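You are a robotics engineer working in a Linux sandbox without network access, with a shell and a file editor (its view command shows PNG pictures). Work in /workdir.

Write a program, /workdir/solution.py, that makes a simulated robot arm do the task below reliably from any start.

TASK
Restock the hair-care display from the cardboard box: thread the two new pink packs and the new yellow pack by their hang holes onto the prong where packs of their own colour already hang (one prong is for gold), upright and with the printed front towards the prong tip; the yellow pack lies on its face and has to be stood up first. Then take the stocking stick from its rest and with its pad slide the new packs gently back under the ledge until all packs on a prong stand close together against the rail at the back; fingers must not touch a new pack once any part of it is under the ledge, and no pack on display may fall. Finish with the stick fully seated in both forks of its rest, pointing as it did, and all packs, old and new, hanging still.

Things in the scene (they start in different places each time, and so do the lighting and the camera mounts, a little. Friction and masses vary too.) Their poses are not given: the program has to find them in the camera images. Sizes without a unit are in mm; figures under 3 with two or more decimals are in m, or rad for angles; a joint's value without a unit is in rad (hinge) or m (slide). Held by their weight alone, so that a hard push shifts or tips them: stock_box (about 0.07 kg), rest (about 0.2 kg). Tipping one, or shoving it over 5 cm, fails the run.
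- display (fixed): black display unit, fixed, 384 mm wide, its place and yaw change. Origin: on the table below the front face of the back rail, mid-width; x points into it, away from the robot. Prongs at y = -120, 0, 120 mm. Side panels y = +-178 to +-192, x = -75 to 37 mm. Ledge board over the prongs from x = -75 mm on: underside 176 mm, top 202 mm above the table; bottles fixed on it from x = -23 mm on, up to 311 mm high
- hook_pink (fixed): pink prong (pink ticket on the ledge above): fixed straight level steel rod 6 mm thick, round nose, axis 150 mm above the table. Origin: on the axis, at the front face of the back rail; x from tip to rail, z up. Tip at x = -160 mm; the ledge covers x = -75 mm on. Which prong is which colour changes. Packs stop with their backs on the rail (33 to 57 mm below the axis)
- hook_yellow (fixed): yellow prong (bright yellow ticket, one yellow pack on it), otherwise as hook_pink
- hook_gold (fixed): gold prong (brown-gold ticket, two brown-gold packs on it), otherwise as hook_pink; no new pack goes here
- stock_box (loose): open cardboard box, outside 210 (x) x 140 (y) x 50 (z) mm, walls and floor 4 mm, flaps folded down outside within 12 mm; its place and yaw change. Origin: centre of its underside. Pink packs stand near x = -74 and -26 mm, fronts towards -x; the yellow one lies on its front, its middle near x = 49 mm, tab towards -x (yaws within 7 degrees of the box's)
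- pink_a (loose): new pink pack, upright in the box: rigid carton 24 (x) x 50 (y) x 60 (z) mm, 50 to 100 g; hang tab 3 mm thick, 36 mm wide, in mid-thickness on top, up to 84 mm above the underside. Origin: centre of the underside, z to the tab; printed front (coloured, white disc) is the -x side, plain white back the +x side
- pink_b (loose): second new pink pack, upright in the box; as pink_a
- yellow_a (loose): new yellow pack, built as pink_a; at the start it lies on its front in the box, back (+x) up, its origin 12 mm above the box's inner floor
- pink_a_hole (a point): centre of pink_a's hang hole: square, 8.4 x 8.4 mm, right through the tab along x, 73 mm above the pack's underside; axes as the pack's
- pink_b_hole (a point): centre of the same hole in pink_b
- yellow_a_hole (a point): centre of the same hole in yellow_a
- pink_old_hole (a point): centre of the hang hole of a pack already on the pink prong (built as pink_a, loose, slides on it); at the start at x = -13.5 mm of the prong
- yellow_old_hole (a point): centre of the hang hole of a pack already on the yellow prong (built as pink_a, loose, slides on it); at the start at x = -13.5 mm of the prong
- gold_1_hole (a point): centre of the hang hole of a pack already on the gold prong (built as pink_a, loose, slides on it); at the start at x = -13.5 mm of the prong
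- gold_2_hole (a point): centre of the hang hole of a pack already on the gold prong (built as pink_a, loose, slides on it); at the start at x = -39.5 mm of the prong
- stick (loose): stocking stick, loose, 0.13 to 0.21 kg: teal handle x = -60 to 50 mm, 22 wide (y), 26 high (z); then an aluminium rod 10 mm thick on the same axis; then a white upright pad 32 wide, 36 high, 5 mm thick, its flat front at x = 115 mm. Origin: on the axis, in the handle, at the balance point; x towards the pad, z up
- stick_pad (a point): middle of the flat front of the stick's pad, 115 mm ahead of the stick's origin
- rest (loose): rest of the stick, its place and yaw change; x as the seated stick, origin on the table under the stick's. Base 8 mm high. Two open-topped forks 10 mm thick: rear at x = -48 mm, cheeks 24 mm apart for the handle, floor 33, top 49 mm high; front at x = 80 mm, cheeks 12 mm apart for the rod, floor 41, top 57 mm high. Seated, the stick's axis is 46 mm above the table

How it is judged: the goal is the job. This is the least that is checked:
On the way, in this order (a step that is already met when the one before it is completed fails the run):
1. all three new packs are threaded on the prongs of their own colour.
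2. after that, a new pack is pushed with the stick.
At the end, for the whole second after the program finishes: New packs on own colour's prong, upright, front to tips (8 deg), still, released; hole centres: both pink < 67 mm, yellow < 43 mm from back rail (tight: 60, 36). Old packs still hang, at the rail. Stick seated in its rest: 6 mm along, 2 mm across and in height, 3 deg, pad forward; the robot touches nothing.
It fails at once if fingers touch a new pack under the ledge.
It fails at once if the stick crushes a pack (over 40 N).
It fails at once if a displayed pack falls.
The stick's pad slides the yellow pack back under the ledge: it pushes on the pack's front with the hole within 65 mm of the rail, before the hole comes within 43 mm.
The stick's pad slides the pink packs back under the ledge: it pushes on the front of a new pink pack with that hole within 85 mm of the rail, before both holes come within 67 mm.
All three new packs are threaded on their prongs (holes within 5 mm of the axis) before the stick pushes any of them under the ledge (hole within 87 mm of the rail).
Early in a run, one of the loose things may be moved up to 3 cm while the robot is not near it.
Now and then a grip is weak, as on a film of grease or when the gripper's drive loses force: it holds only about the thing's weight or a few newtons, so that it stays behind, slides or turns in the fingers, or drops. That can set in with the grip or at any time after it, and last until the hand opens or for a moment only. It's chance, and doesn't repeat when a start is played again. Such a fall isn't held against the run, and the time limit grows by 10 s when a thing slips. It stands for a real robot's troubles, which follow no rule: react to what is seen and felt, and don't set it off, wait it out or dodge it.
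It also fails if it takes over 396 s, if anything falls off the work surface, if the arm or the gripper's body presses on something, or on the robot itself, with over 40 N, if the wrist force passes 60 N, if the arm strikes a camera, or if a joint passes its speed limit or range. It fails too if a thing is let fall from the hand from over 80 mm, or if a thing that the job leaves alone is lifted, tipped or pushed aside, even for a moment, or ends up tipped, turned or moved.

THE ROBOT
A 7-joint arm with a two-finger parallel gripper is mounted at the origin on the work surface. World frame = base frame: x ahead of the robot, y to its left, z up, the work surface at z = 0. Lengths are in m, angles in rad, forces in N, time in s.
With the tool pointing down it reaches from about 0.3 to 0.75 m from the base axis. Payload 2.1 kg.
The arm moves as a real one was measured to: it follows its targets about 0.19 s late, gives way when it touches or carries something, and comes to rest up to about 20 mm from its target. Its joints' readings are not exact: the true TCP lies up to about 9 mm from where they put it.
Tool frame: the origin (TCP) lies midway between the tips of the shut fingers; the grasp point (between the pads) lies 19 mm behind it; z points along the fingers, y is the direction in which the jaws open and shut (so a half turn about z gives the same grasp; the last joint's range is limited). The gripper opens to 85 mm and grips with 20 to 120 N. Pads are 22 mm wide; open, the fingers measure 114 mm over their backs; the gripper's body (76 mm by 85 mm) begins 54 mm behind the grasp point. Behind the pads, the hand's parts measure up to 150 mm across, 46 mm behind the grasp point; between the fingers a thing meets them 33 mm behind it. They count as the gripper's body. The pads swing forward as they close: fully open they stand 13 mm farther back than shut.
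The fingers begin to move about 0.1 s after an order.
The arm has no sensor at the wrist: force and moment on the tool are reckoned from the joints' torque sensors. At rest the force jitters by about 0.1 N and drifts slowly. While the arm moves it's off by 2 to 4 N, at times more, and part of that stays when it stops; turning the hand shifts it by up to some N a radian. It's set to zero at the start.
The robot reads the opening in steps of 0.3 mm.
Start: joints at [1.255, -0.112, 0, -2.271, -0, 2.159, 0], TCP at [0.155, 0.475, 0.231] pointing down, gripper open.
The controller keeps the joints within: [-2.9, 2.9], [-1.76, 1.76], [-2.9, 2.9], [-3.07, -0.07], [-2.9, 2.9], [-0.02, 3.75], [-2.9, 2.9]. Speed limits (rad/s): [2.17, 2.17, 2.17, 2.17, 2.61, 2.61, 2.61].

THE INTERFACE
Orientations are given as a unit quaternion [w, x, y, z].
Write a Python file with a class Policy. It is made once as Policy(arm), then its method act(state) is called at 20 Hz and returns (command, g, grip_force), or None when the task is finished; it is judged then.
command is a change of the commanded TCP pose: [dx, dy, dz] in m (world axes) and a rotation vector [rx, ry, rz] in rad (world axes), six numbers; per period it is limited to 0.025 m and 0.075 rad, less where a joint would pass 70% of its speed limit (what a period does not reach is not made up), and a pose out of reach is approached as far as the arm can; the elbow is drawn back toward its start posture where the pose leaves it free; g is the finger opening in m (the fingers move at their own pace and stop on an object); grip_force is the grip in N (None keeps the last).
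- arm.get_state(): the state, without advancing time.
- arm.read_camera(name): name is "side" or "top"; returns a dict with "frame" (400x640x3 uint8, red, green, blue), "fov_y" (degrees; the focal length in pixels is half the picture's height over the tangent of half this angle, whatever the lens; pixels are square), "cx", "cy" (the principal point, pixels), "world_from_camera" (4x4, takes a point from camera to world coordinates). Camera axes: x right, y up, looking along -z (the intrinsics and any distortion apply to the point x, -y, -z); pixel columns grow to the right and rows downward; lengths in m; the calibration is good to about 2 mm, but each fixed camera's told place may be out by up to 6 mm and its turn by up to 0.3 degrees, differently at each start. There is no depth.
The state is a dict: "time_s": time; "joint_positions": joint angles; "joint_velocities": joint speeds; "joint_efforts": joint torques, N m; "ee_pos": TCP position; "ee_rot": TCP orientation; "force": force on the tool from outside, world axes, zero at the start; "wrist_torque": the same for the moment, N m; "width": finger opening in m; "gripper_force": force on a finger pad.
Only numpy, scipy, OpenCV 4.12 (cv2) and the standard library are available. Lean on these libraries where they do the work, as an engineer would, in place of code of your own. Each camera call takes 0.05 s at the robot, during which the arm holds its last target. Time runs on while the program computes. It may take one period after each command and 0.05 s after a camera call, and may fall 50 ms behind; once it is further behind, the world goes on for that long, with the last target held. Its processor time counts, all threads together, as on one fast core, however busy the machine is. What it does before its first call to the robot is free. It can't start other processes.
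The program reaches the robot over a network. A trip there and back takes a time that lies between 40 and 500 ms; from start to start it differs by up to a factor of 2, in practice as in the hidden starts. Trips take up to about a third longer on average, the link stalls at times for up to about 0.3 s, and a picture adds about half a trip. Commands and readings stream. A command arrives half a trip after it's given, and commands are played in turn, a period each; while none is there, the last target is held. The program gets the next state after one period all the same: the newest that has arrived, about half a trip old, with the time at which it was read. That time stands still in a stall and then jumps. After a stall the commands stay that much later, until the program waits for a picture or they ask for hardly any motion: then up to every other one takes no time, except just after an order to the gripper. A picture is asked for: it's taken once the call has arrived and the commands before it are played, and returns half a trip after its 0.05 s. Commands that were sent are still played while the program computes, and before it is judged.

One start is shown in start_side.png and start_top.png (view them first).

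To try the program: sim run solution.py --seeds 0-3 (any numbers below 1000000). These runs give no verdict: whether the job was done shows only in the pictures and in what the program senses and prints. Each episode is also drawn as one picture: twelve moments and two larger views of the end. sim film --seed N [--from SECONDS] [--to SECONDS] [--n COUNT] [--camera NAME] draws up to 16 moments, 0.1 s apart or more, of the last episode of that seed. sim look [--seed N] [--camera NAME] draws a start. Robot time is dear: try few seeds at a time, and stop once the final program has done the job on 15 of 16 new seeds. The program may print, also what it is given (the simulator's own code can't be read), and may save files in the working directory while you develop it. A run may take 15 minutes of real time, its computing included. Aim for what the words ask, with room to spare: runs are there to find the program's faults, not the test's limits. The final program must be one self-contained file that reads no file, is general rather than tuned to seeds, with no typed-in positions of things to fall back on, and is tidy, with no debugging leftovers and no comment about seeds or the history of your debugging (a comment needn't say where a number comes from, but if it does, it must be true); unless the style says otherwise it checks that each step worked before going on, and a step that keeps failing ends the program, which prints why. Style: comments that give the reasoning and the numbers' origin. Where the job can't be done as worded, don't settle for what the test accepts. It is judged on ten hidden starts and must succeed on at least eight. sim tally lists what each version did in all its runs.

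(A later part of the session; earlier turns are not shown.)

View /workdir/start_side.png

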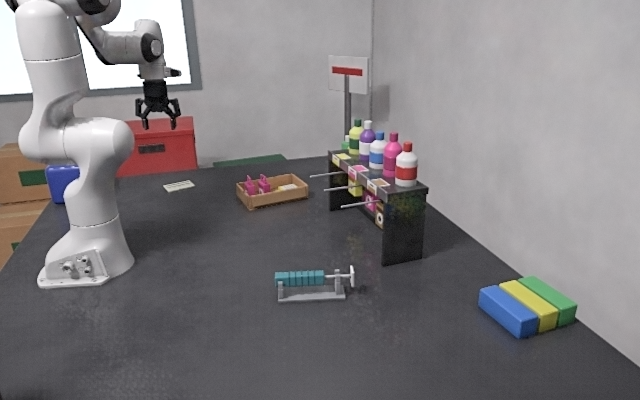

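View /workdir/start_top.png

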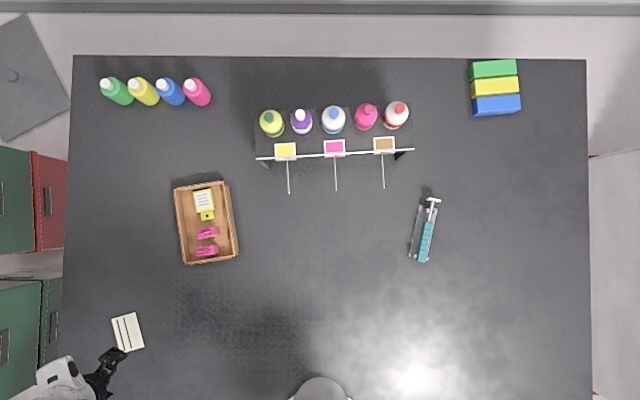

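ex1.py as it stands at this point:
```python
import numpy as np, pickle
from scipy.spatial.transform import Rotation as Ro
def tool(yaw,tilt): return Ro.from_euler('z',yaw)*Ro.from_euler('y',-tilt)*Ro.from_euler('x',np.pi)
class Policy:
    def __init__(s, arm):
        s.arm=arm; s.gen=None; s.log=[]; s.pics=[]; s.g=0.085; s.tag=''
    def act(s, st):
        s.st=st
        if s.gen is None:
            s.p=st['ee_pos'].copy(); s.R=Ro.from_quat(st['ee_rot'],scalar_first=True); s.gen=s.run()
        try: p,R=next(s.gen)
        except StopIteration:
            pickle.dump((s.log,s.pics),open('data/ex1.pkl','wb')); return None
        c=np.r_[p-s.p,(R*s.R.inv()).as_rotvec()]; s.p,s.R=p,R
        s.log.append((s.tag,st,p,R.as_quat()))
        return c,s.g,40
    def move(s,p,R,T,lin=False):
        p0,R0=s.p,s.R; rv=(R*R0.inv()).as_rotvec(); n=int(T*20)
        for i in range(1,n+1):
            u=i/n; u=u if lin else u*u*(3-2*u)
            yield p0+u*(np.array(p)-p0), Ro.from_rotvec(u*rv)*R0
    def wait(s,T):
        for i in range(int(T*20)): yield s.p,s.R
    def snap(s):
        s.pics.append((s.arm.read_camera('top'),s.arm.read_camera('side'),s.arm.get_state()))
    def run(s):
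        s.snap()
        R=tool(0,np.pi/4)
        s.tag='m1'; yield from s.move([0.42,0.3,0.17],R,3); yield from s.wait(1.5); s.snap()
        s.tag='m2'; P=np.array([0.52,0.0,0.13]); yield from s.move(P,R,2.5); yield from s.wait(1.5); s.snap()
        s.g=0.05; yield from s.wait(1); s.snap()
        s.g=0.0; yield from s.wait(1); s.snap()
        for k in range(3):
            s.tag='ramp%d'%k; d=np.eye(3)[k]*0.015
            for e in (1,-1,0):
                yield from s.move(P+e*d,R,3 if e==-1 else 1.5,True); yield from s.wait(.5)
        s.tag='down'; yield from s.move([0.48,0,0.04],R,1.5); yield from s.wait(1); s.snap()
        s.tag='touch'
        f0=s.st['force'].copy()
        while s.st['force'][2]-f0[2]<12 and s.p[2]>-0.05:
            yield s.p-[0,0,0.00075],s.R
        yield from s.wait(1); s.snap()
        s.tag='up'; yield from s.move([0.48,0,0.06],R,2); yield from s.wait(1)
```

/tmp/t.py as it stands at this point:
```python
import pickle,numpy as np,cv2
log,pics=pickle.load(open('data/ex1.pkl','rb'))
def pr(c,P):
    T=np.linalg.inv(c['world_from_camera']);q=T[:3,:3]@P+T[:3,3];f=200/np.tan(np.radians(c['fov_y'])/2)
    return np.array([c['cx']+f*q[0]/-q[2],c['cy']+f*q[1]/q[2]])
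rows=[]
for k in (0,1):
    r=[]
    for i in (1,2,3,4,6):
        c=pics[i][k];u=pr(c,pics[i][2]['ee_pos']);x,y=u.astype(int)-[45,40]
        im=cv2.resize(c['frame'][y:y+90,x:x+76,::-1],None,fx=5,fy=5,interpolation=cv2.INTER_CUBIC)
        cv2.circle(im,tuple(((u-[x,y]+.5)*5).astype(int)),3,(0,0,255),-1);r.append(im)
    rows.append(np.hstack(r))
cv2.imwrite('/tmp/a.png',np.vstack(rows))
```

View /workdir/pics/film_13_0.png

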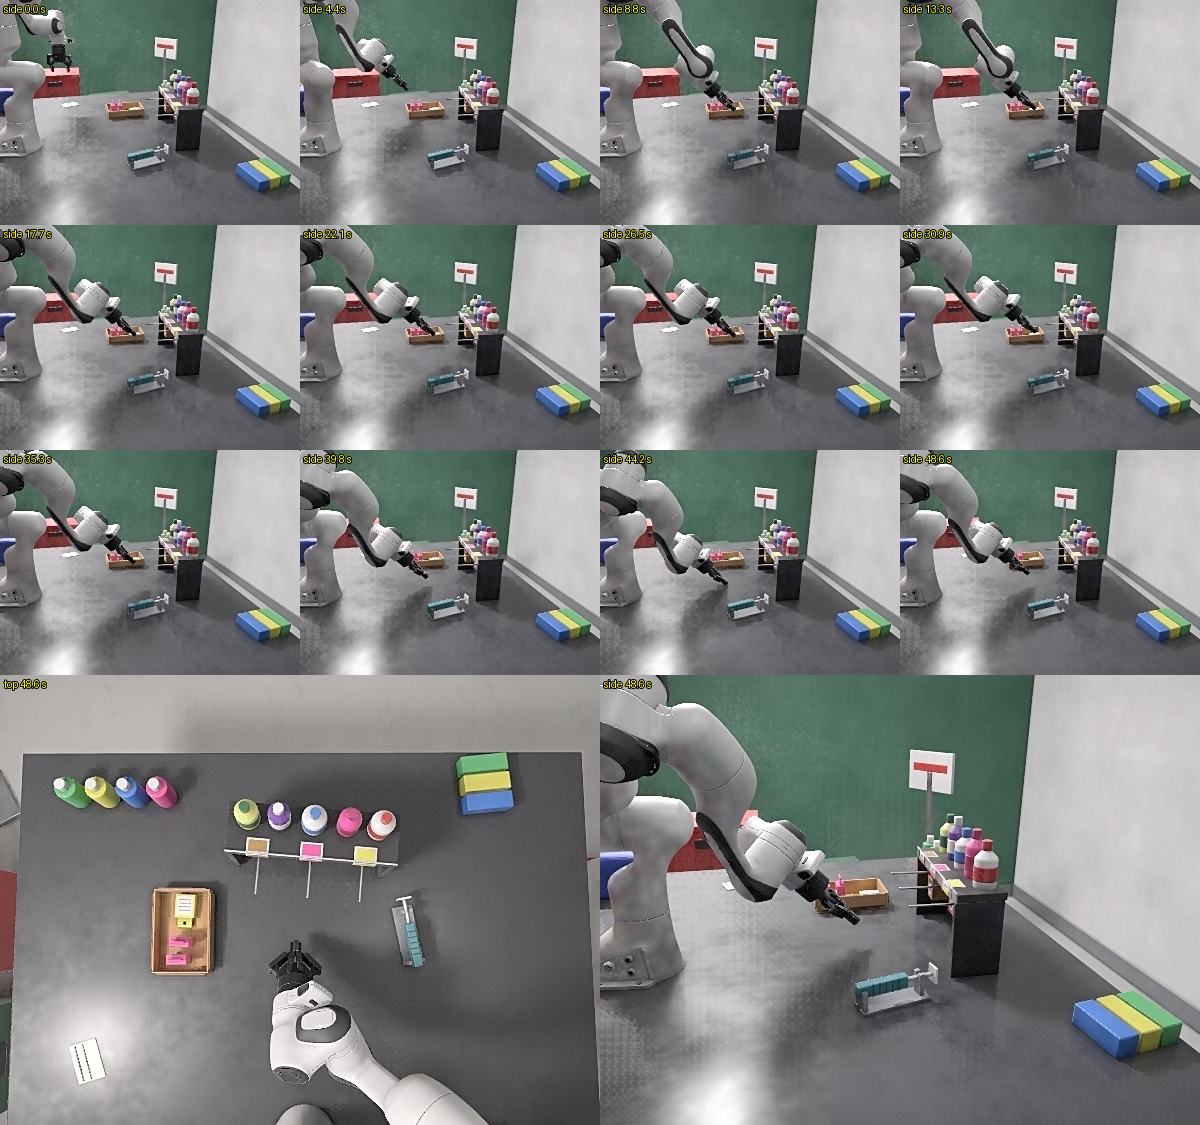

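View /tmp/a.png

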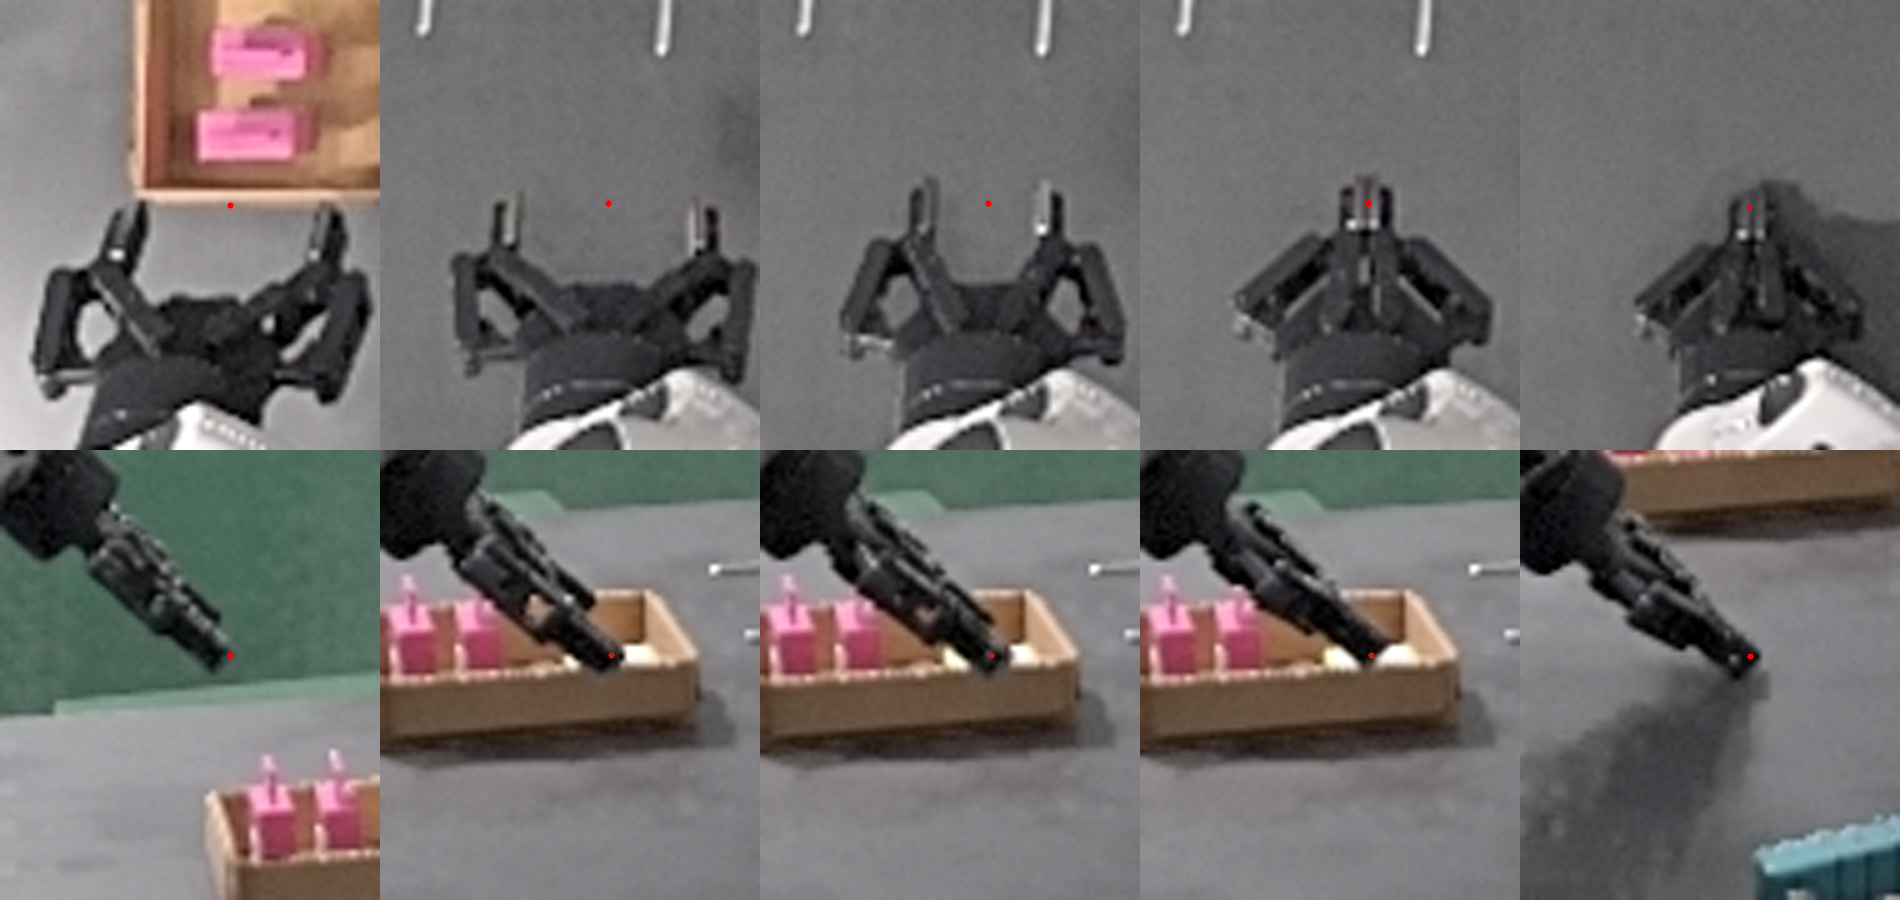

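```bash
cd /workdir; cat > kin.py <<'E'
import numpy as np
from scipy.spatial.transform import Rotation as Ro
A=[0,0,0,0.0825,-0.0825,0,0.088];D=[0.333,0,0.316,0,0.384,0,0];AL=np.array([0,-1,1,1,-1,1,1])*np.pi/2
Q0=np.array([1.255,-0.112,0,-2.271,0,2.159,0])
LO=np.array([-2.9,-1.76,-2.9,-3.07,-2.9,-.02,-2.9]);HI=np.array([2.9,1.76,2.9,-.07,2.9,3.75,2.9])
L=0.107+0.1628
def fk(q,L=None):
    L=globals()['L'] if L is None else L
    T=np.eye(4);zs=[];ps=[]
    for a,d,al,t in zip(A,D,AL,q):
        c,s,ca,sa=np.cos(t),np.sin(t),np.cos(al),np.sin(al)
        T=T@np.array([[c,-s,0,a],[s*ca,c*ca,-sa,-sa*d],[s*sa,c*sa,ca,ca*d],[0,0,0,1]])
        zs.append(T[:3,2]);ps.append(T[:3,3])
    p=T[:3,3]+L*T[:3,2];zs=np.array(zs)
    J=np.vstack([np.cross(zs,p-np.array(ps)).T,zs.T])
    return p,T[:3,:3],J,ps
def tool(yaw,tilt): return Ro.from_euler('z',yaw)*Ro.from_euler('y',-tilt)*Ro.from_euler('x',np.pi)
def ik(q,p,R,k=0.05,it=3,lam=1e-4):
    for i in range(it):
        pp,RR,J,_=fk(q);e=np.r_[p-pp,(R*Ro.from_matrix(RR).inv()).as_rotvec()]
        if np.abs(e).max()<1e-5:break
        Ji=J.T@np.linalg.inv(J@J.T+lam*np.eye(6))
        q=np.clip(q+Ji@e+(k*(np.eye(7)-np.linalg.pinv(J)@J)@(Q0-q) if i==0 else 0),LO,HI)
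    return q
E
cat > /tmp/t.py <<'E'
import pickle,sys;sys.path.insert(0,'.')
from kin import *
import kin
np.set_printoptions(precision=2,suppress=True,linewidth=200)
log,pics=pickle.load(open('data/ex1.pkl','rb'))
for i in (0,200,500):
    st=log[i][1];p,R,J,_=fk(st['joint_positions']);print(R.T@(st['ee_pos']-p)*1e3,(Ro.from_matrix(R).inv()*Ro.from_quat(st['ee_rot'],scalar_first=True)).as_rotvec())
st=log[0][1];p,R,J,_=fk(st['joint_positions']);kin.L+=(R.T@(st['ee_pos']-p))[2];print(kin.L)
for k in (0,0.01,0.02,0.05,0.1):
    q=Q0.copy();print(k)
    for i,(tag,st,p,r) in enumerate(log[:400]):
        q=ik(q,p,Ro.from_quat(r),k)
        if i in (22,52,82,112,142,202,232,262,292,382): print(i,q,log[i+8][1]['joint_positions'])
E
python3 /tmp/t.py
```

```text
[-0.  -0.  10.6] [ 0. -0. -0.]
[-0.  -0.  10.6] [ 0. -0.  0.]
[ 0.  -0.  10.6] [0. 0. 0.]
0.2804
0
22 [ 1.1  -0.26  0.   -2.56 -0.28  2.49  0.45] [ 1.13 -0.22 -0.01 -2.51 -0.24  2.46  0.38]
52 [ 0.51 -0.15  0.22 -2.63 -1.49  2.71  2.03] [ 0.5  -0.18  0.23 -2.66 -1.45  2.74  1.96]
82 [ 0.5  -0.13  0.22 -2.62 -1.55  2.68  2.12] [ 0.54 -0.14  0.17 -2.64 -1.52  2.7   2.08]
112 [ 0.32 -0.15  0.01 -2.66 -2.09  2.88  2.34] [ 0.46 -0.14 -0.1  -2.67 -2.03  2.83  2.28]
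142 [ 0.04  0.02 -0.04 -2.47 -2.9   3.01  2.9 ] [ 0.98 -0.05 -0.97 -2.53 -2.87  2.97  2.85]
202 [-1.51  0.12  1.44 -2.49 -2.9   2.99  2.77] [ 0.98 -0.05 -0.98 -2.53 -2.87  2.97  2.85]
232 [-1.36  0.16  1.28 -2.46 -2.83  2.98  2.66] [ 1.59 -0.11 -1.63 -2.51 -2.68  2.98  2.59]
262 [-1.39  0.15  1.32 -2.47 -2.85  2.98  2.69] [ 1.48 -0.51 -1.61 -2.59 -2.36  2.75  1.94]
292 [-1.64  0.12  1.58 -2.51 -2.9   2.98  2.77] [ 1.41 -0.63 -1.57 -2.66 -2.34  2.67  1.84]
382 [-1.49  0.11  1.45 -2.5  -2.85  2.98  2.74] [ 1.41 -0.67 -1.55 -2.67 -2.31  2.62  1.81]
0.01
22 [ 1.1  -0.26  0.   -2.56 -0.28  2.49  0.45] [ 1.13 -0.22 -0.01 -2.51 -0.24  2.46  0.38]
52 [ 0.54 -0.15  0.19 -2.63 -1.49  2.7   2.03] [ 0.5  -0.18  0.23 -2.66 -1.45  2.74  1.96]
82 [ 0.56 -0.13  0.16 -2.62 -1.55  2.67  2.12] [ 0.54 -0.14  0.17 -2.64 -1.52  2.7   2.08]
112 [ 0.48 -0.15 -0.16 -2.67 -2.08  2.86  2.32] [ 0.46 -0.14 -0.1  -2.67 -2.03  2.83  2.28]
142 [ 0.27  0.02 -0.27 -2.47 -2.9   3.01  2.9 ] [ 0.98 -0.05 -0.97 -2.53 -2.87  2.97  2.85]
202 [-1.51  0.12  1.44 -2.49 -2.9   2.99  2.77] [ 0.98 -0.05 -0.98 -2.53 -2.87  2.97  2.85]
232 [-1.52  0.27  1.4  -2.49 -2.65  2.94  2.37] [ 1.59 -0.11 -1.63 -2.51 -2.68  2.98  2.59]
262 [-1.63  0.4   1.46 -2.54 -2.51  2.86  2.12] [ 1.48 -0.51 -1.61 -2.59 -2.36  2.75  1.94]
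292 [-1.77  0.64  1.54 -2.64 -2.37  2.71  1.81] [ 1.41 -0.63 -1.57 -2.66 -2.34  2.67  1.84]
382 [-1.75  0.92  1.52 -2.67 -2.29  2.49  1.56] [ 1.41 -0.67 -1.55 -2.67 -2.31  2.62  1.81]
0.02
22 [ 1.1  -0.26  0.01 -2.56 -0.28  2.49  0.45] [ 1.13 -0.22 -0.01 -2.51 -0.24  2.46  0.38]
52 [ 0.57 -0.15  0.16 -2.63 -1.5   2.7   2.03] [ 0.5  -0.18  0.23 -2.66 -1.45  2.74  1.96]
82 [ 0.62 -0.13  0.11 -2.62 -1.55  2.67  2.12] [ 0.54 -0.14  0.17 -2.64 -1.52  2.7   2.08]
112 [ 0.6  -0.16 -0.27 -2.67 -2.08  2.84  2.3 ] [ 0.46 -0.14 -0.1  -2.67 -2.03  2.83  2.28]
142 [ 0.39  0.02 -0.38 -2.47 -2.9   3.01  2.9 ] [ 0.98 -0.05 -0.97 -2.53 -2.87  2.97  2.85]
202 [-0.99  0.03  0.97 -2.48 -2.9   3.01  2.9 ] [ 0.98 -0.05 -0.98 -2.53 -2.87  2.97  2.85]
232 [-1.61  0.4   1.45 -2.53 -2.5   2.87  2.12] [ 1.59 -0.11 -1.63 -2.51 -2.68  2.98  2.59]
262 [-1.71  0.66  1.5  -2.6  -2.35  2.7   1.77] [ 1.48 -0.51 -1.61 -2.59 -2.36  2.75  1.94]
292 [-1.8   0.9   1.53 -2.68 -2.31  2.53  1.56] [ 1.41 -0.63 -1.57 -2.66 -2.34  2.67  1.84]
382 [-1.76  1.    1.52 -2.68 -2.29  2.44  1.5 ] [ 1.41 -0.67 -1.55 -2.67 -2.31  2.62  1.81]
0.05
22 [ 1.09 -0.26  0.01 -2.56 -0.28  2.49  0.44] [ 1.13 -0.22 -0.01 -2.51 -0.24  2.46  0.38]
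52 [ 0.66 -0.15  0.07 -2.63 -1.5   2.69  2.03] [ 0.5  -0.18  0.23 -2.66 -1.45  2.74  1.96]
82 [ 0.75 -0.13 -0.02 -2.62 -1.56  2.65  2.12] [ 0.54 -0.14  0.17 -2.64 -1.52  2.7   2.08]
112 [ 0.79 -0.17 -0.47 -2.68 -2.06  2.81  2.27] [ 0.46 -0.14 -0.1  -2.67 -2.03  2.83  2.28]
142 [ 1.43 -0.49 -1.62 -2.58 -2.45  2.81  1.99] [ 0.98 -0.05 -0.97 -2.53 -2.87  2.97  2.85]
202 [ 1.43 -0.49 -1.62 -2.58 -2.45  2.81  1.99] [ 0.98 -0.05 -0.98 -2.53 -2.87  2.97  2.85]
232 [ 1.38 -1.06 -1.64 -2.65 -2.28  2.42  1.42] [ 1.59 -0.11 -1.63 -2.51 -2.68  2.98  2.59]
262 [ 1.37 -1.1  -1.64 -2.67 -2.29  2.39  1.39] [ 1.48 -0.51 -1.61 -2.59 -2.36  2.75  1.94]
292 [ 1.32 -1.1  -1.63 -2.71 -2.3   2.39  1.4 ] [ 1.41 -0.63 -1.57 -2.66 -2.34  2.67  1.84]
382 [ 1.37 -1.09 -1.63 -2.7  -2.29  2.37  1.43] [ 1.41 -0.67 -1.55 -2.67 -2.31  2.62  1.81]
0.1
22 [ 1.09 -0.26  0.01 -2.56 -0.28  2.5   0.44] [ 1.13 -0.22 -0.01 -2.51 -0.24  2.46  0.38]
52 [ 0.77 -0.15 -0.04 -2.63 -1.51  2.67  2.03] [ 0.5  -0.18  0.23 -2.66 -1.45  2.74  1.96]
82 [ 0.87 -0.13 -0.14 -2.62 -1.57  2.64  2.12] [ 0.54 -0.14  0.17 -2.64 -1.52  2.7   2.08]
112 [ 0.91 -0.18 -0.58 -2.69 -2.06  2.79  2.25] [ 0.46 -0.14 -0.1  -2.67 -2.03  2.83  2.28]
142 [ 1.35 -1.05 -1.63 -2.69 -2.29  2.42  1.43] [ 0.98 -0.05 -0.97 -2.53 -2.87  2.97  2.85]
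202 [ 1.35 -1.05 -1.63 -2.69 -2.29  2.42  1.43] [ 0.98 -0.05 -0.98 -2.53 -2.87  2.97  2.85]
232 [ 1.38 -1.11 -1.65 -2.66 -2.28  2.38  1.39] [ 1.59 -0.11 -1.63 -2.51 -2.68  2.98  2.59]
262 [ 1.37 -1.11 -1.64 -2.67 -2.29  2.38  1.39] [ 1.48 -0.51 -1.61 -2.59 -2.36  2.75  1.94]
292 [ 1.32 -1.1  -1.63 -2.71 -2.3   2.39  1.4 ] [ 1.41 -0.63 -1.57 -2.66 -2.34  2.67  1.84]
382 [ 1.37 -1.09 -1.63 -2.7  -2.29  2.37  1.43] [ 1.41 -0.67 -1.55 -2.67 -2.31  2.62  1.81]
```

```bash
cd /workdir; sed -i 's/^L=0.107+0.1628/L=0.2804/' kin.py; cat > /tmp/t.py <<'E'
import pickle,sys,glob,cv2;sys.path.insert(0,'.')
from kin import *
np.set_printoptions(precision=2,suppress=True,linewidth=200)
for f in sorted(glob.glob('data/g_*.pkl')):
    c=pickle.load(open(f,'rb'))['top'][0];T=c['world_from_camera'];F=200/np.tan(np.radians(c['fov_y'])/2)
    def bp(u,z):
        d=T[:3,:3]@[(u[0]-c['cx'])/F,-(u[1]-c['cy'])/F,-1];return (T[:3,3]+d*(z-T[2,3])/d[2])[:2]
    h=cv2.cvtColor(c['frame'],cv2.COLOR_RGB2HSV);o=[]
    for m,z in (((h[...,0]>150)&(h[...,0]<172)&(h[...,1]>90),.06),((h[...,0]>85)&(h[...,0]<98)&(h[...,1]>70),.055)):
        m[:140]=0;m[:,:140]=0;m[:,500:]=0
        n,l,s,ce=cv2.connectedComponentsWithStats(m.astype('u1'))
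        o+=[bp(ce[i],z if ce[i][1]>185 else .202) for i in range(1,n) if s[i,4]>50]
    print(*o)
def go(q,p0,R0,p,R,n=40):
    rv=(R*R0.inv()).as_rotvec();mx=0
    for u in np.linspace(0,1,n):
        u=u*u*(3-2*u);q1=ik(q,p0+u*(p-p0),Ro.from_rotvec(u*rv)*R0,.012);mx=max(mx,np.abs(q1-q).max()*20);q=q1
    return q,mx
for t in (20,25,30,35):
  for by in (-20,15):
    t_=np.radians(t);q=Q0;p0,R0,_,_=fk(q);R0=Ro.from_matrix(R0);print(t,by)
    for name,p,yaw,tt in (('box',[.43,.3,.04],by,t_),('up',[.43,.3,.13],by,t_),('pr+',[.58,.14,.12],-5,t_),('pr0',[.58,0,.12],0,t_),('pr-',[.58,-.14,.12],5,t_),('back',[.5,-.14,.12],5,t_),('stick',[.47,-.27,.04],-by*.8,t_),('push',[.5,.14,.11],0,t_)):
        R=tool(np.radians(yaw),tt);p=np.array(p);q,mx=go(q,p0,R0,p,R);p0,R0=p,R
        for i in range(100): q=ik(q,p+[0,0,1e-4*(i%2)],R,.012)
        print('  ',name,q,'%.1f'%mx)
E
python3 /tmp/t.py
```

```text
[0.69 0.1 ] [0.5 0.3] [0.45 0.3 ] [ 0.5 -0.3] [ 0.45 -0.3 ]
[0.67 0.09] [0.5  0.29] [0.45 0.29] [ 0.45 -0.29]
[ 0.7  -0.08] [ 0.66 -0.  ] [0.46 0.29] [0.41 0.29] [ 0.45 -0.28]
[0.68 0.02] [0.47 0.28] [0.42 0.27] [ 0.47 -0.31]
[ 0.68 -0.14] [0.49 0.29] [0.44 0.29] [ 0.45 -0.32]
[0.69 0.14] [0.48 0.29] [0.43 0.3 ] [ 0.45 -0.28]
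[ 0.69 -0.02] [0.49 0.31] [0.44 0.32] [ 0.47 -0.27]
[ 0.68 -0.09] [0.47 0.33] [0.42 0.33] [ 0.45 -0.26]
[ 0.68 -0.12] [0.47 0.28] [0.42 0.29] [ 0.44 -0.27]
[ 0.68 -0.1 ] [0.46 0.29] [0.41 0.28] [ 0.45 -0.29]
[ 0.68 -0.14] [0.45 0.28] [0.41 0.29] [ 0.43 -0.27]
[ 0.67 -0.13] [0.5  0.32] [0.45 0.32] [ 0.44 -0.28]
20 -20
   box [ 1.32  0.32 -0.63 -2.45 -0.44  2.86  1.49] 1.4
   up [ 1.13  0.05 -0.44 -2.44 -0.56  2.6   1.51] 0.2
   pr+ [ 0.82  0.22 -0.56 -2.36 -0.05  2.87  0.43] 0.9
   pr0 [ 0.53  0.17 -0.49 -2.43  0.27  2.92 -0.2 ] 0.5
   pr- [ 0.23  0.21 -0.46 -2.33  0.6   2.8  -0.83] 0.5
   back [ 0.43  0.01 -0.68 -2.59  0.51  2.9  -0.82] 0.2
   stick [-0.03  0.34 -0.5  -2.36  1.1   2.69 -1.76] 0.8
   push [ 0.82  0.04 -0.57 -2.61 -0.4   2.96  0.64] 3.4
20 15
   box [ 1.2   0.29 -0.54 -2.59 -0.07  3.16  0.51] 0.8
   up [ 1.07 -0.01 -0.48 -2.58 -0.46  2.87  0.76] 0.5
   pr+ [ 0.85  0.22 -0.58 -2.36 -0.03  2.87  0.42] 0.3
   pr0 [ 0.53  0.17 -0.5  -2.43  0.27  2.92 -0.2 ] 0.5
   pr- [ 0.23  0.21 -0.46 -2.33  0.6   2.8  -0.83] 0.5
   back [ 0.43  0.01 -0.68 -2.59  0.51  2.9  -0.82] 0.2
   stick [ 0.05  0.33 -0.47 -2.41  1.2   2.92 -1.32] 0.6
   push [ 1.07  0.04 -0.81 -2.61 -0.35  2.97  0.6 ] 2.5
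25 -20
   box [ 1.3   0.32 -0.61 -2.45 -0.76  2.85  1.79] 1.7
   up [ 1.12  0.04 -0.41 -2.46 -0.74  2.59  1.68] 0.2
   pr+ [ 0.9   0.22 -0.65 -2.42 -0.19  3.    0.57] 0.9
   pr0 [ 0.42  0.15 -0.37 -2.49  0.34  3.07 -0.26] 0.6
   pr- [ 0.17  0.2  -0.36 -2.36  0.83  2.9  -1.04] 0.6
   back [ 0.42  0.01 -0.64 -2.61  0.87  2.97 -1.14] 0.2
   stick [ 0.03  0.36 -0.59 -2.36  1.31  2.63 -1.97] 0.7
   push [ 1.73  0.2  -1.32 -2.67  0.38  3.12  0.08] 5.9
25 15
   box [ 1.37  0.35 -0.73 -2.63 -0.27  3.3   0.73] 1.8
   up [ 2.3   0.24 -1.57 -2.65  0.27  3.03  0.25] 0.9
   pr+ [ 1.14  0.27 -0.84 -2.42  0.13  3.01  0.32] 0.9
   pr0 [ 0.47  0.16 -0.41 -2.49  0.38  3.06 -0.29] 0.5
   pr- [ 0.18  0.2  -0.37 -2.36  0.84  2.9  -1.05] 0.6
   back [ 0.43  0.01 -0.64 -2.61  0.87  2.97 -1.14] 0.2
   stick [ 0.28  0.4  -0.7  -2.4   1.61  2.84 -1.66] 0.6
   push [ 1.74  0.21 -1.31 -2.67  0.43  3.11  0.05] 3.5
30 -20
   box [ 1.21  0.31 -0.51 -2.43 -1.05  2.78  2.07] 2.0
   up [ 1.09  0.04 -0.36 -2.46 -0.92  2.57  1.85] 0.2
   pr+ [ 1.05  0.26 -0.82 -2.47 -0.38  3.14  0.76] 0.7
   pr0 [ 0.02  0.15 -0.   -2.56  0.09  3.23 -0.07] 1.0
   pr- [-1.04  0.25  0.81 -2.47  0.4   3.14 -0.78] 1.1
   back [-1.87  0.25  1.51 -2.73  0.08  3.21 -0.59] 0.6
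   stick [-1.74  0.61  0.98 -2.51 -0.26  3.09 -0.93] 0.5
   push [ 0.35  0.2   0.23 -2.4   1.86  3.47 -1.38] 3.9
30 15
   box [ 0.51  0.27  0.01 -2.41 -1.93  3.    2.16] 2.8
   up [ 0.8  -0.   -0.28 -2.59 -1.21  3.    1.44] 0.6
   pr+ [ 1.02  0.25 -0.8  -2.46 -0.44  3.13  0.81] 0.4
   pr0 [ 0.02  0.15 -0.   -2.56  0.08  3.23 -0.07] 1.0
   pr- [-1.05  0.26  0.82 -2.47  0.39  3.14 -0.77] 1.1
   back [-1.87  0.25  1.51 -2.73  0.05  3.21 -0.56] 0.6
   stick [-1.02  0.38  0.29 -2.58 -0.59  3.45  0.04] 0.7
   push [ 0.37  0.19  0.21 -2.4   1.87  3.47 -1.39] 4.8
35 -20
   box [ 1.13  0.31 -0.4  -2.42 -1.24  2.69  2.26] 2.2
   up [ 1.09  0.05 -0.32 -2.47 -1.06  2.53  2.01] 0.2
   pr+ [ 0.94  0.27 -0.81 -2.37 -1.33  3.17  1.63] 0.5
   pr0 [ 0.33  0.19 -0.44 -2.58 -0.51  3.4   0.46] 1.2
   pr- [-1.25  0.35  0.83 -2.5  -0.56  3.28 -0.03] 1.7
   back [-1.59  0.25  0.98 -2.65 -1.07  3.37  0.35] 0.4
   stick [-1.85  0.74  0.99 -2.51 -0.55  3.14 -0.78] 0.7
   push [ 0.82  0.15 -0.25 -2.68  0.94  3.5  -0.41] 1.9
35 15
   box [ 0.4   0.27  0.16 -2.43 -2.17  2.89  2.41] 3.4
   up [ 0.77  0.   -0.25 -2.55 -1.64  2.99  1.85] 0.5
   pr+ [ 0.8   0.24 -0.66 -2.36 -1.4   3.13  1.67] 0.2
   pr0 [-0.45  0.23  0.26 -2.29 -1.96  3.21  1.77] 1.1
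   pr- [ 0.05  0.41 -0.62 -2.2  -1.61  3.68  1.22] 0.6
   back [ 0.04  0.23 -0.69 -2.53 -1.43  3.66  0.86] 0.3
   stick [-0.41  0.46 -0.39 -2.54 -0.9   3.74  0.43] 0.4
   push [ 1.12  0.16 -0.57 -2.71  0.79  3.47 -0.25] 1.5
```

```bash
cd /workdir; python3 - <<'E'
s=open('ex1.py').read()
s=s[:s.index('    def run(s):')].replace('ex1.pkl','ex2.pkl')
k=open('kin.py').read()
s=k+s+'''    def run(s):
        R=tool(0,np.radians(18))
        P=np.array([0.54,0.0,0.13])
        s.tag='m1'; yield from s.move([.45,.2,.2],R,2);yield from s.move(P,R,2); s.g=0.05; yield from s.wait(1.5); s.snap()
        for amp,half in ((0,1),(.012,1),(.025,1),(.008,2),(.015,2)):
            s.tag='d%g_%d'%(amp,half)
            J=fk(s.st['joint_positions'])[2]; d=J@(amp*np.array([1,1,1,1,1,1,1]))
            for i in range(160):
                u=np.interp(i,[0,20,35,50,80,95,110,160],[0,0,1,1,-1,-1,0,0])
                sg=(1 if (i//half)%2 else -1)*min(1,(159-i)/20)
                yield P+u*np.array([.004,.004,.004])+sg*d[:3], Ro.from_rotvec(sg*d[3:])*R
        yield from s.wait(.5)
'''
open('ex2.py','w').write(s)
E
sim run ex2.py --seeds 1
cat > plot.py <<'E'
import numpy as np,cv2
def plot(panels,fn,W=1800,H=230):
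    out=[];C=[(0,0,255),(0,160,0),(255,0,0),(0,0,0),(200,0,200),(0,160,200),(160,160,0)]
    for name,series in panels:
        im=np.full((H,W,3),255,'u1');t0=min(t.min() for t,y in series);t1=max(t.max() for t,y in series)
        lo=min(y.min() for t,y in series);hi=max(y.max() for t,y in series)+1e-9
        for g in np.linspace(lo,hi,5):
            v=int(H-10-(g-lo)/(hi-lo)*(H-20));cv2.line(im,(0,v),(W,v),(220,)*3);cv2.putText(im,'%.1f'%g,(0,v+4),0,.4,(0,0,0))
        for g in np.arange(np.ceil(t0),t1,max(1,int((t1-t0)/30))):
            v=int((g-t0)/(t1-t0)*W);cv2.line(im,(v,0),(v,H),(235,)*3);cv2.putText(im,'%d'%g,(v,H-2),0,.35,(0,0,0))
        for (t,y),c in zip(series,C):
            cv2.polylines(im,[np.c_[(t-t0)/(t1-t0)*W,H-10-(y-lo)/(hi-lo)*(H-20)].astype('i4')],False,c,1,cv2.LINE_AA)
        cv2.putText(im,name,(60,15),0,.5,(0,0,0));out.append(im)
    cv2.imwrite(fn,np.vstack(out))
E
cat > /tmp/t.py <<'E'
import pickle,sys;sys.path.insert(0,'.')
from kin import *
from plot import plot
log,pics=pickle.load(open('data/ex2.pkl','rb'));log=log[110:]
t=np.array([l[1]['time_s'] for l in log]);P=np.array([l[1]['ee_pos'] for l in log])*1e3;C=np.array([l[2] for l in log])*1e3;F=np.array([l[1]['force'] for l in log])
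C=np.array([np.convolve(np.pad(c,(2,1),'edge'),np.ones(4)/4,'valid') for c in C.T]).T
E=np.degrees([(Ro.from_quat(l[1]['ee_rot'],scalar_first=True)*tool(0,np.radians(18)).inv()).as_rotvec() for l in log])
print(log[0][1]['joint_positions'],log[-1][1]['joint_positions'])
plot([('xyz'[k],[(t,P[:,k]),(t,C[:,k])]) for k in range(3)]+[('rot',[(t,E[:,k]) for k in range(3)]),('F',[(t,F[:,k]) for k in range(3)])],'/tmp/a.png')
E
python3 /tmp/t.py
```

View /tmp/a.png

```text
seed 1: ran (48.23 s)
  peaks (forces smoothed over 0.04 s; joint_speed as a share of its limit): {'wrist_N': 1.6, 'joint_speed': 0.25}
seed 1 drawn, picture: /workdir/pics/film_14_1.png
1 run
[ 0.21832956  0.01414414 -0.21412076 -2.55419914 -0.00532327  2.87123189
  0.02093419] [-0.05412769  0.03923685 -0.01551123 -2.5101518   0.004596    2.74910247
 -0.09926109]
```

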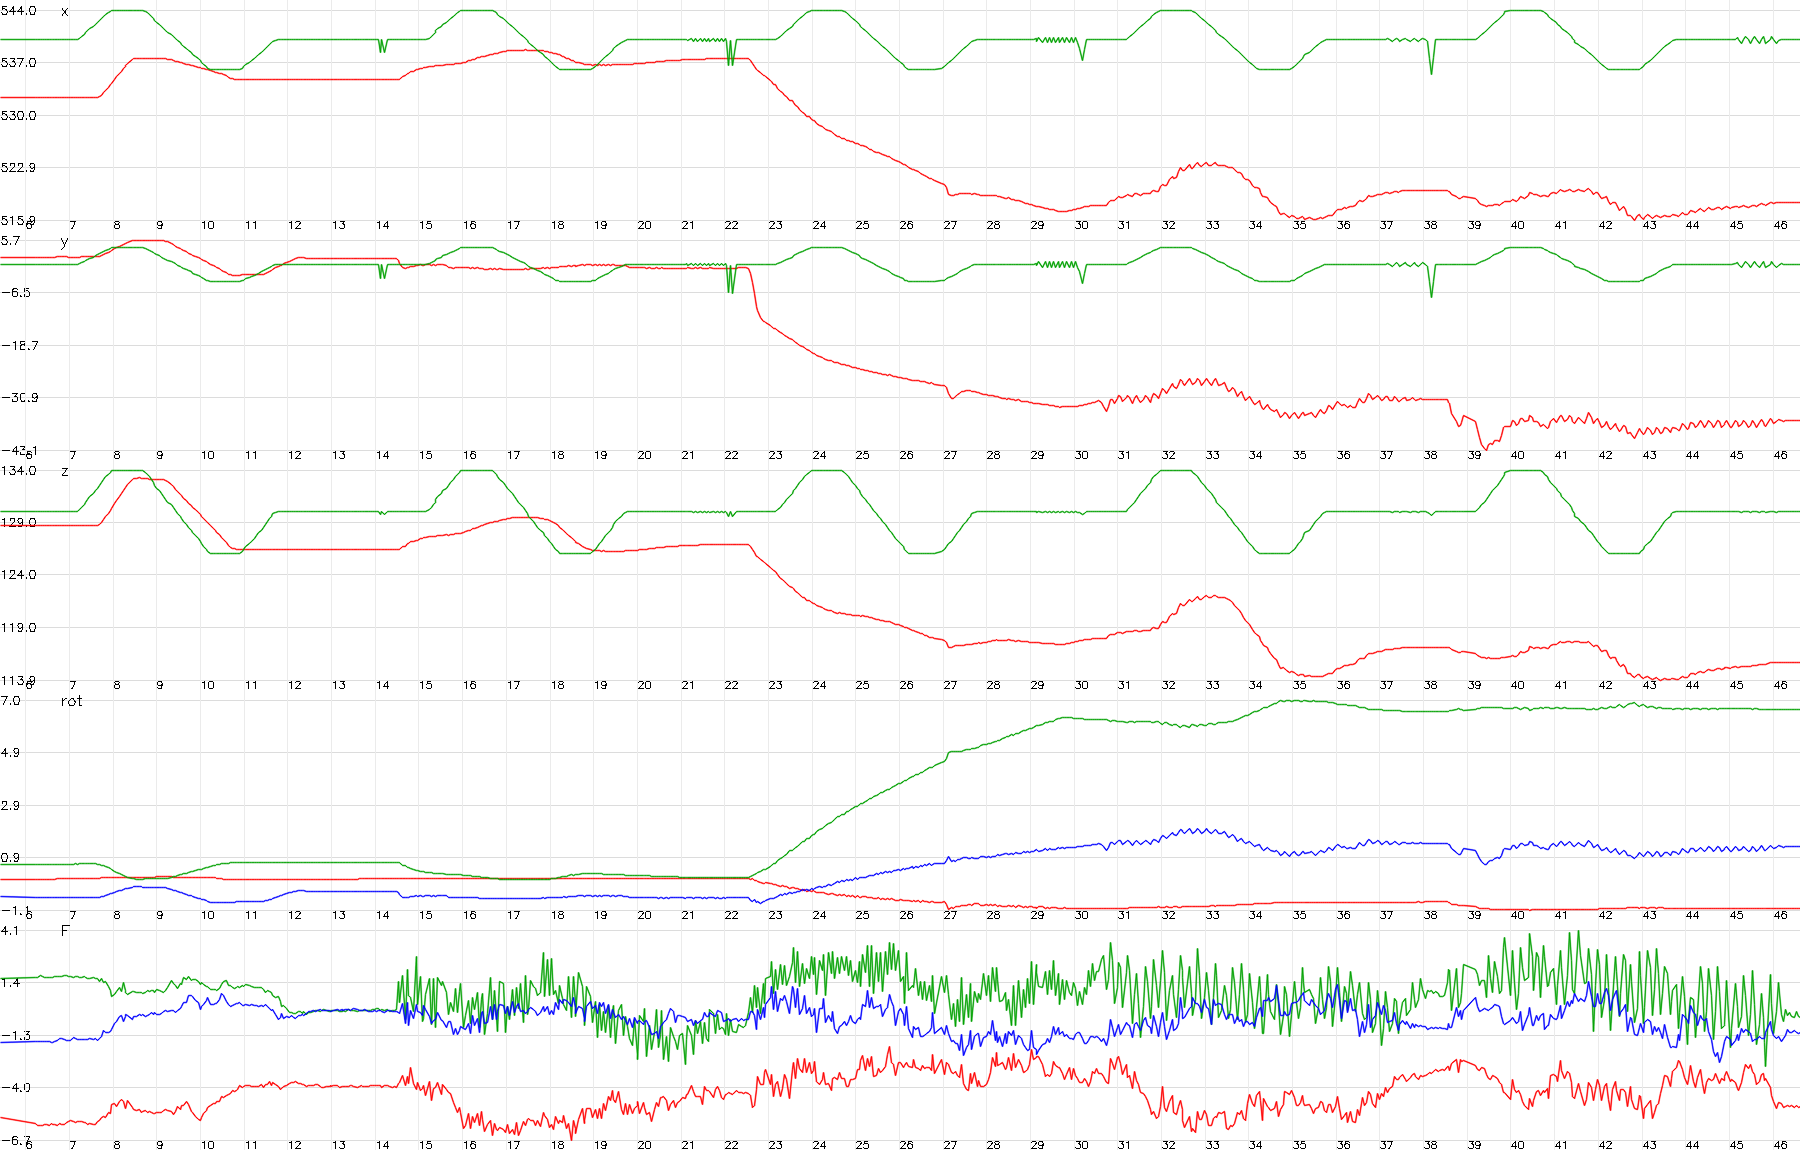

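```bash
cd /workdir; cat > /tmp/t.py <<'E'
import pickle,sys;sys.path.insert(0,'.')
from kin import *
from plot import plot
log,pics=pickle.load(open('data/ex2.pkl','rb'));log=log[:270]
t=np.array([l[1]['time_s'] for l in log]);Q=np.array([l[1]['joint_positions'] for l in log]);T=np.array([l[1]['joint_efforts'] for l in log])
q=Q0;C=[]
for l in log:
    q=ik(q,l[2],Ro.from_quat(l[3]),.012);C.append(q)
C=np.array(C)
print(np.round(Q[[0,40,80,109,150,200,269]],3));print(np.round(C[[0,40,80,109,150,200,269]],3))
a=85
plot([('q%d'%(k+1),[(t[a:],Q[a:,k]*1e3),(t[a:],C[a:,k]*1e3)]) for k in range(7)],'/tmp/a.png',H=170)
E
python3 /tmp/t.py
```

View /tmp/a.png

```text
[[ 1.255 -0.108  0.    -2.271  0.     2.159 -0.   ]
 [ 0.708 -0.299 -0.155 -2.615 -0.289  2.536  0.59 ]
 [ 0.357 -0.046 -0.31  -2.592 -0.089  2.852  0.141]
 [ 0.223  0.014 -0.219 -2.554 -0.005  2.871  0.021]
 [ 0.123  0.014 -0.114 -2.547 -0.005  2.871  0.021]
 [ 0.061  0.026 -0.065 -2.545 -0.005  2.874  0.016]
 [ 0.038  0.026 -0.035 -2.546 -0.005  2.874  0.016]]
[[ 1.254e+00 -1.090e-01 -0.000e+00 -2.272e+00 -1.000e-03  2.160e+00
   1.000e-03]
 [ 6.660e-01 -2.530e-01 -2.200e-01 -2.602e+00 -3.780e-01  2.611e+00
   7.470e-01]
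 [ 5.800e-01  3.300e-02 -5.730e-01 -2.537e+00  5.700e-02  2.879e+00
  -4.200e-02]
 [ 5.800e-01  3.300e-02 -5.730e-01 -2.537e+00  5.700e-02  2.879e+00
  -4.200e-02]
 [ 5.930e-01  3.400e-02 -5.790e-01 -2.523e+00  4.800e-02  2.865e+00
  -2.600e-02]
 [ 5.970e-01  3.400e-02 -5.950e-01 -2.551e+00  7.100e-02  2.893e+00
  -6.100e-02]
 [ 6.060e-01  3.400e-02 -5.980e-01 -2.537e+00  6.000e-02  2.879e+00
  -4.400e-02]]
```

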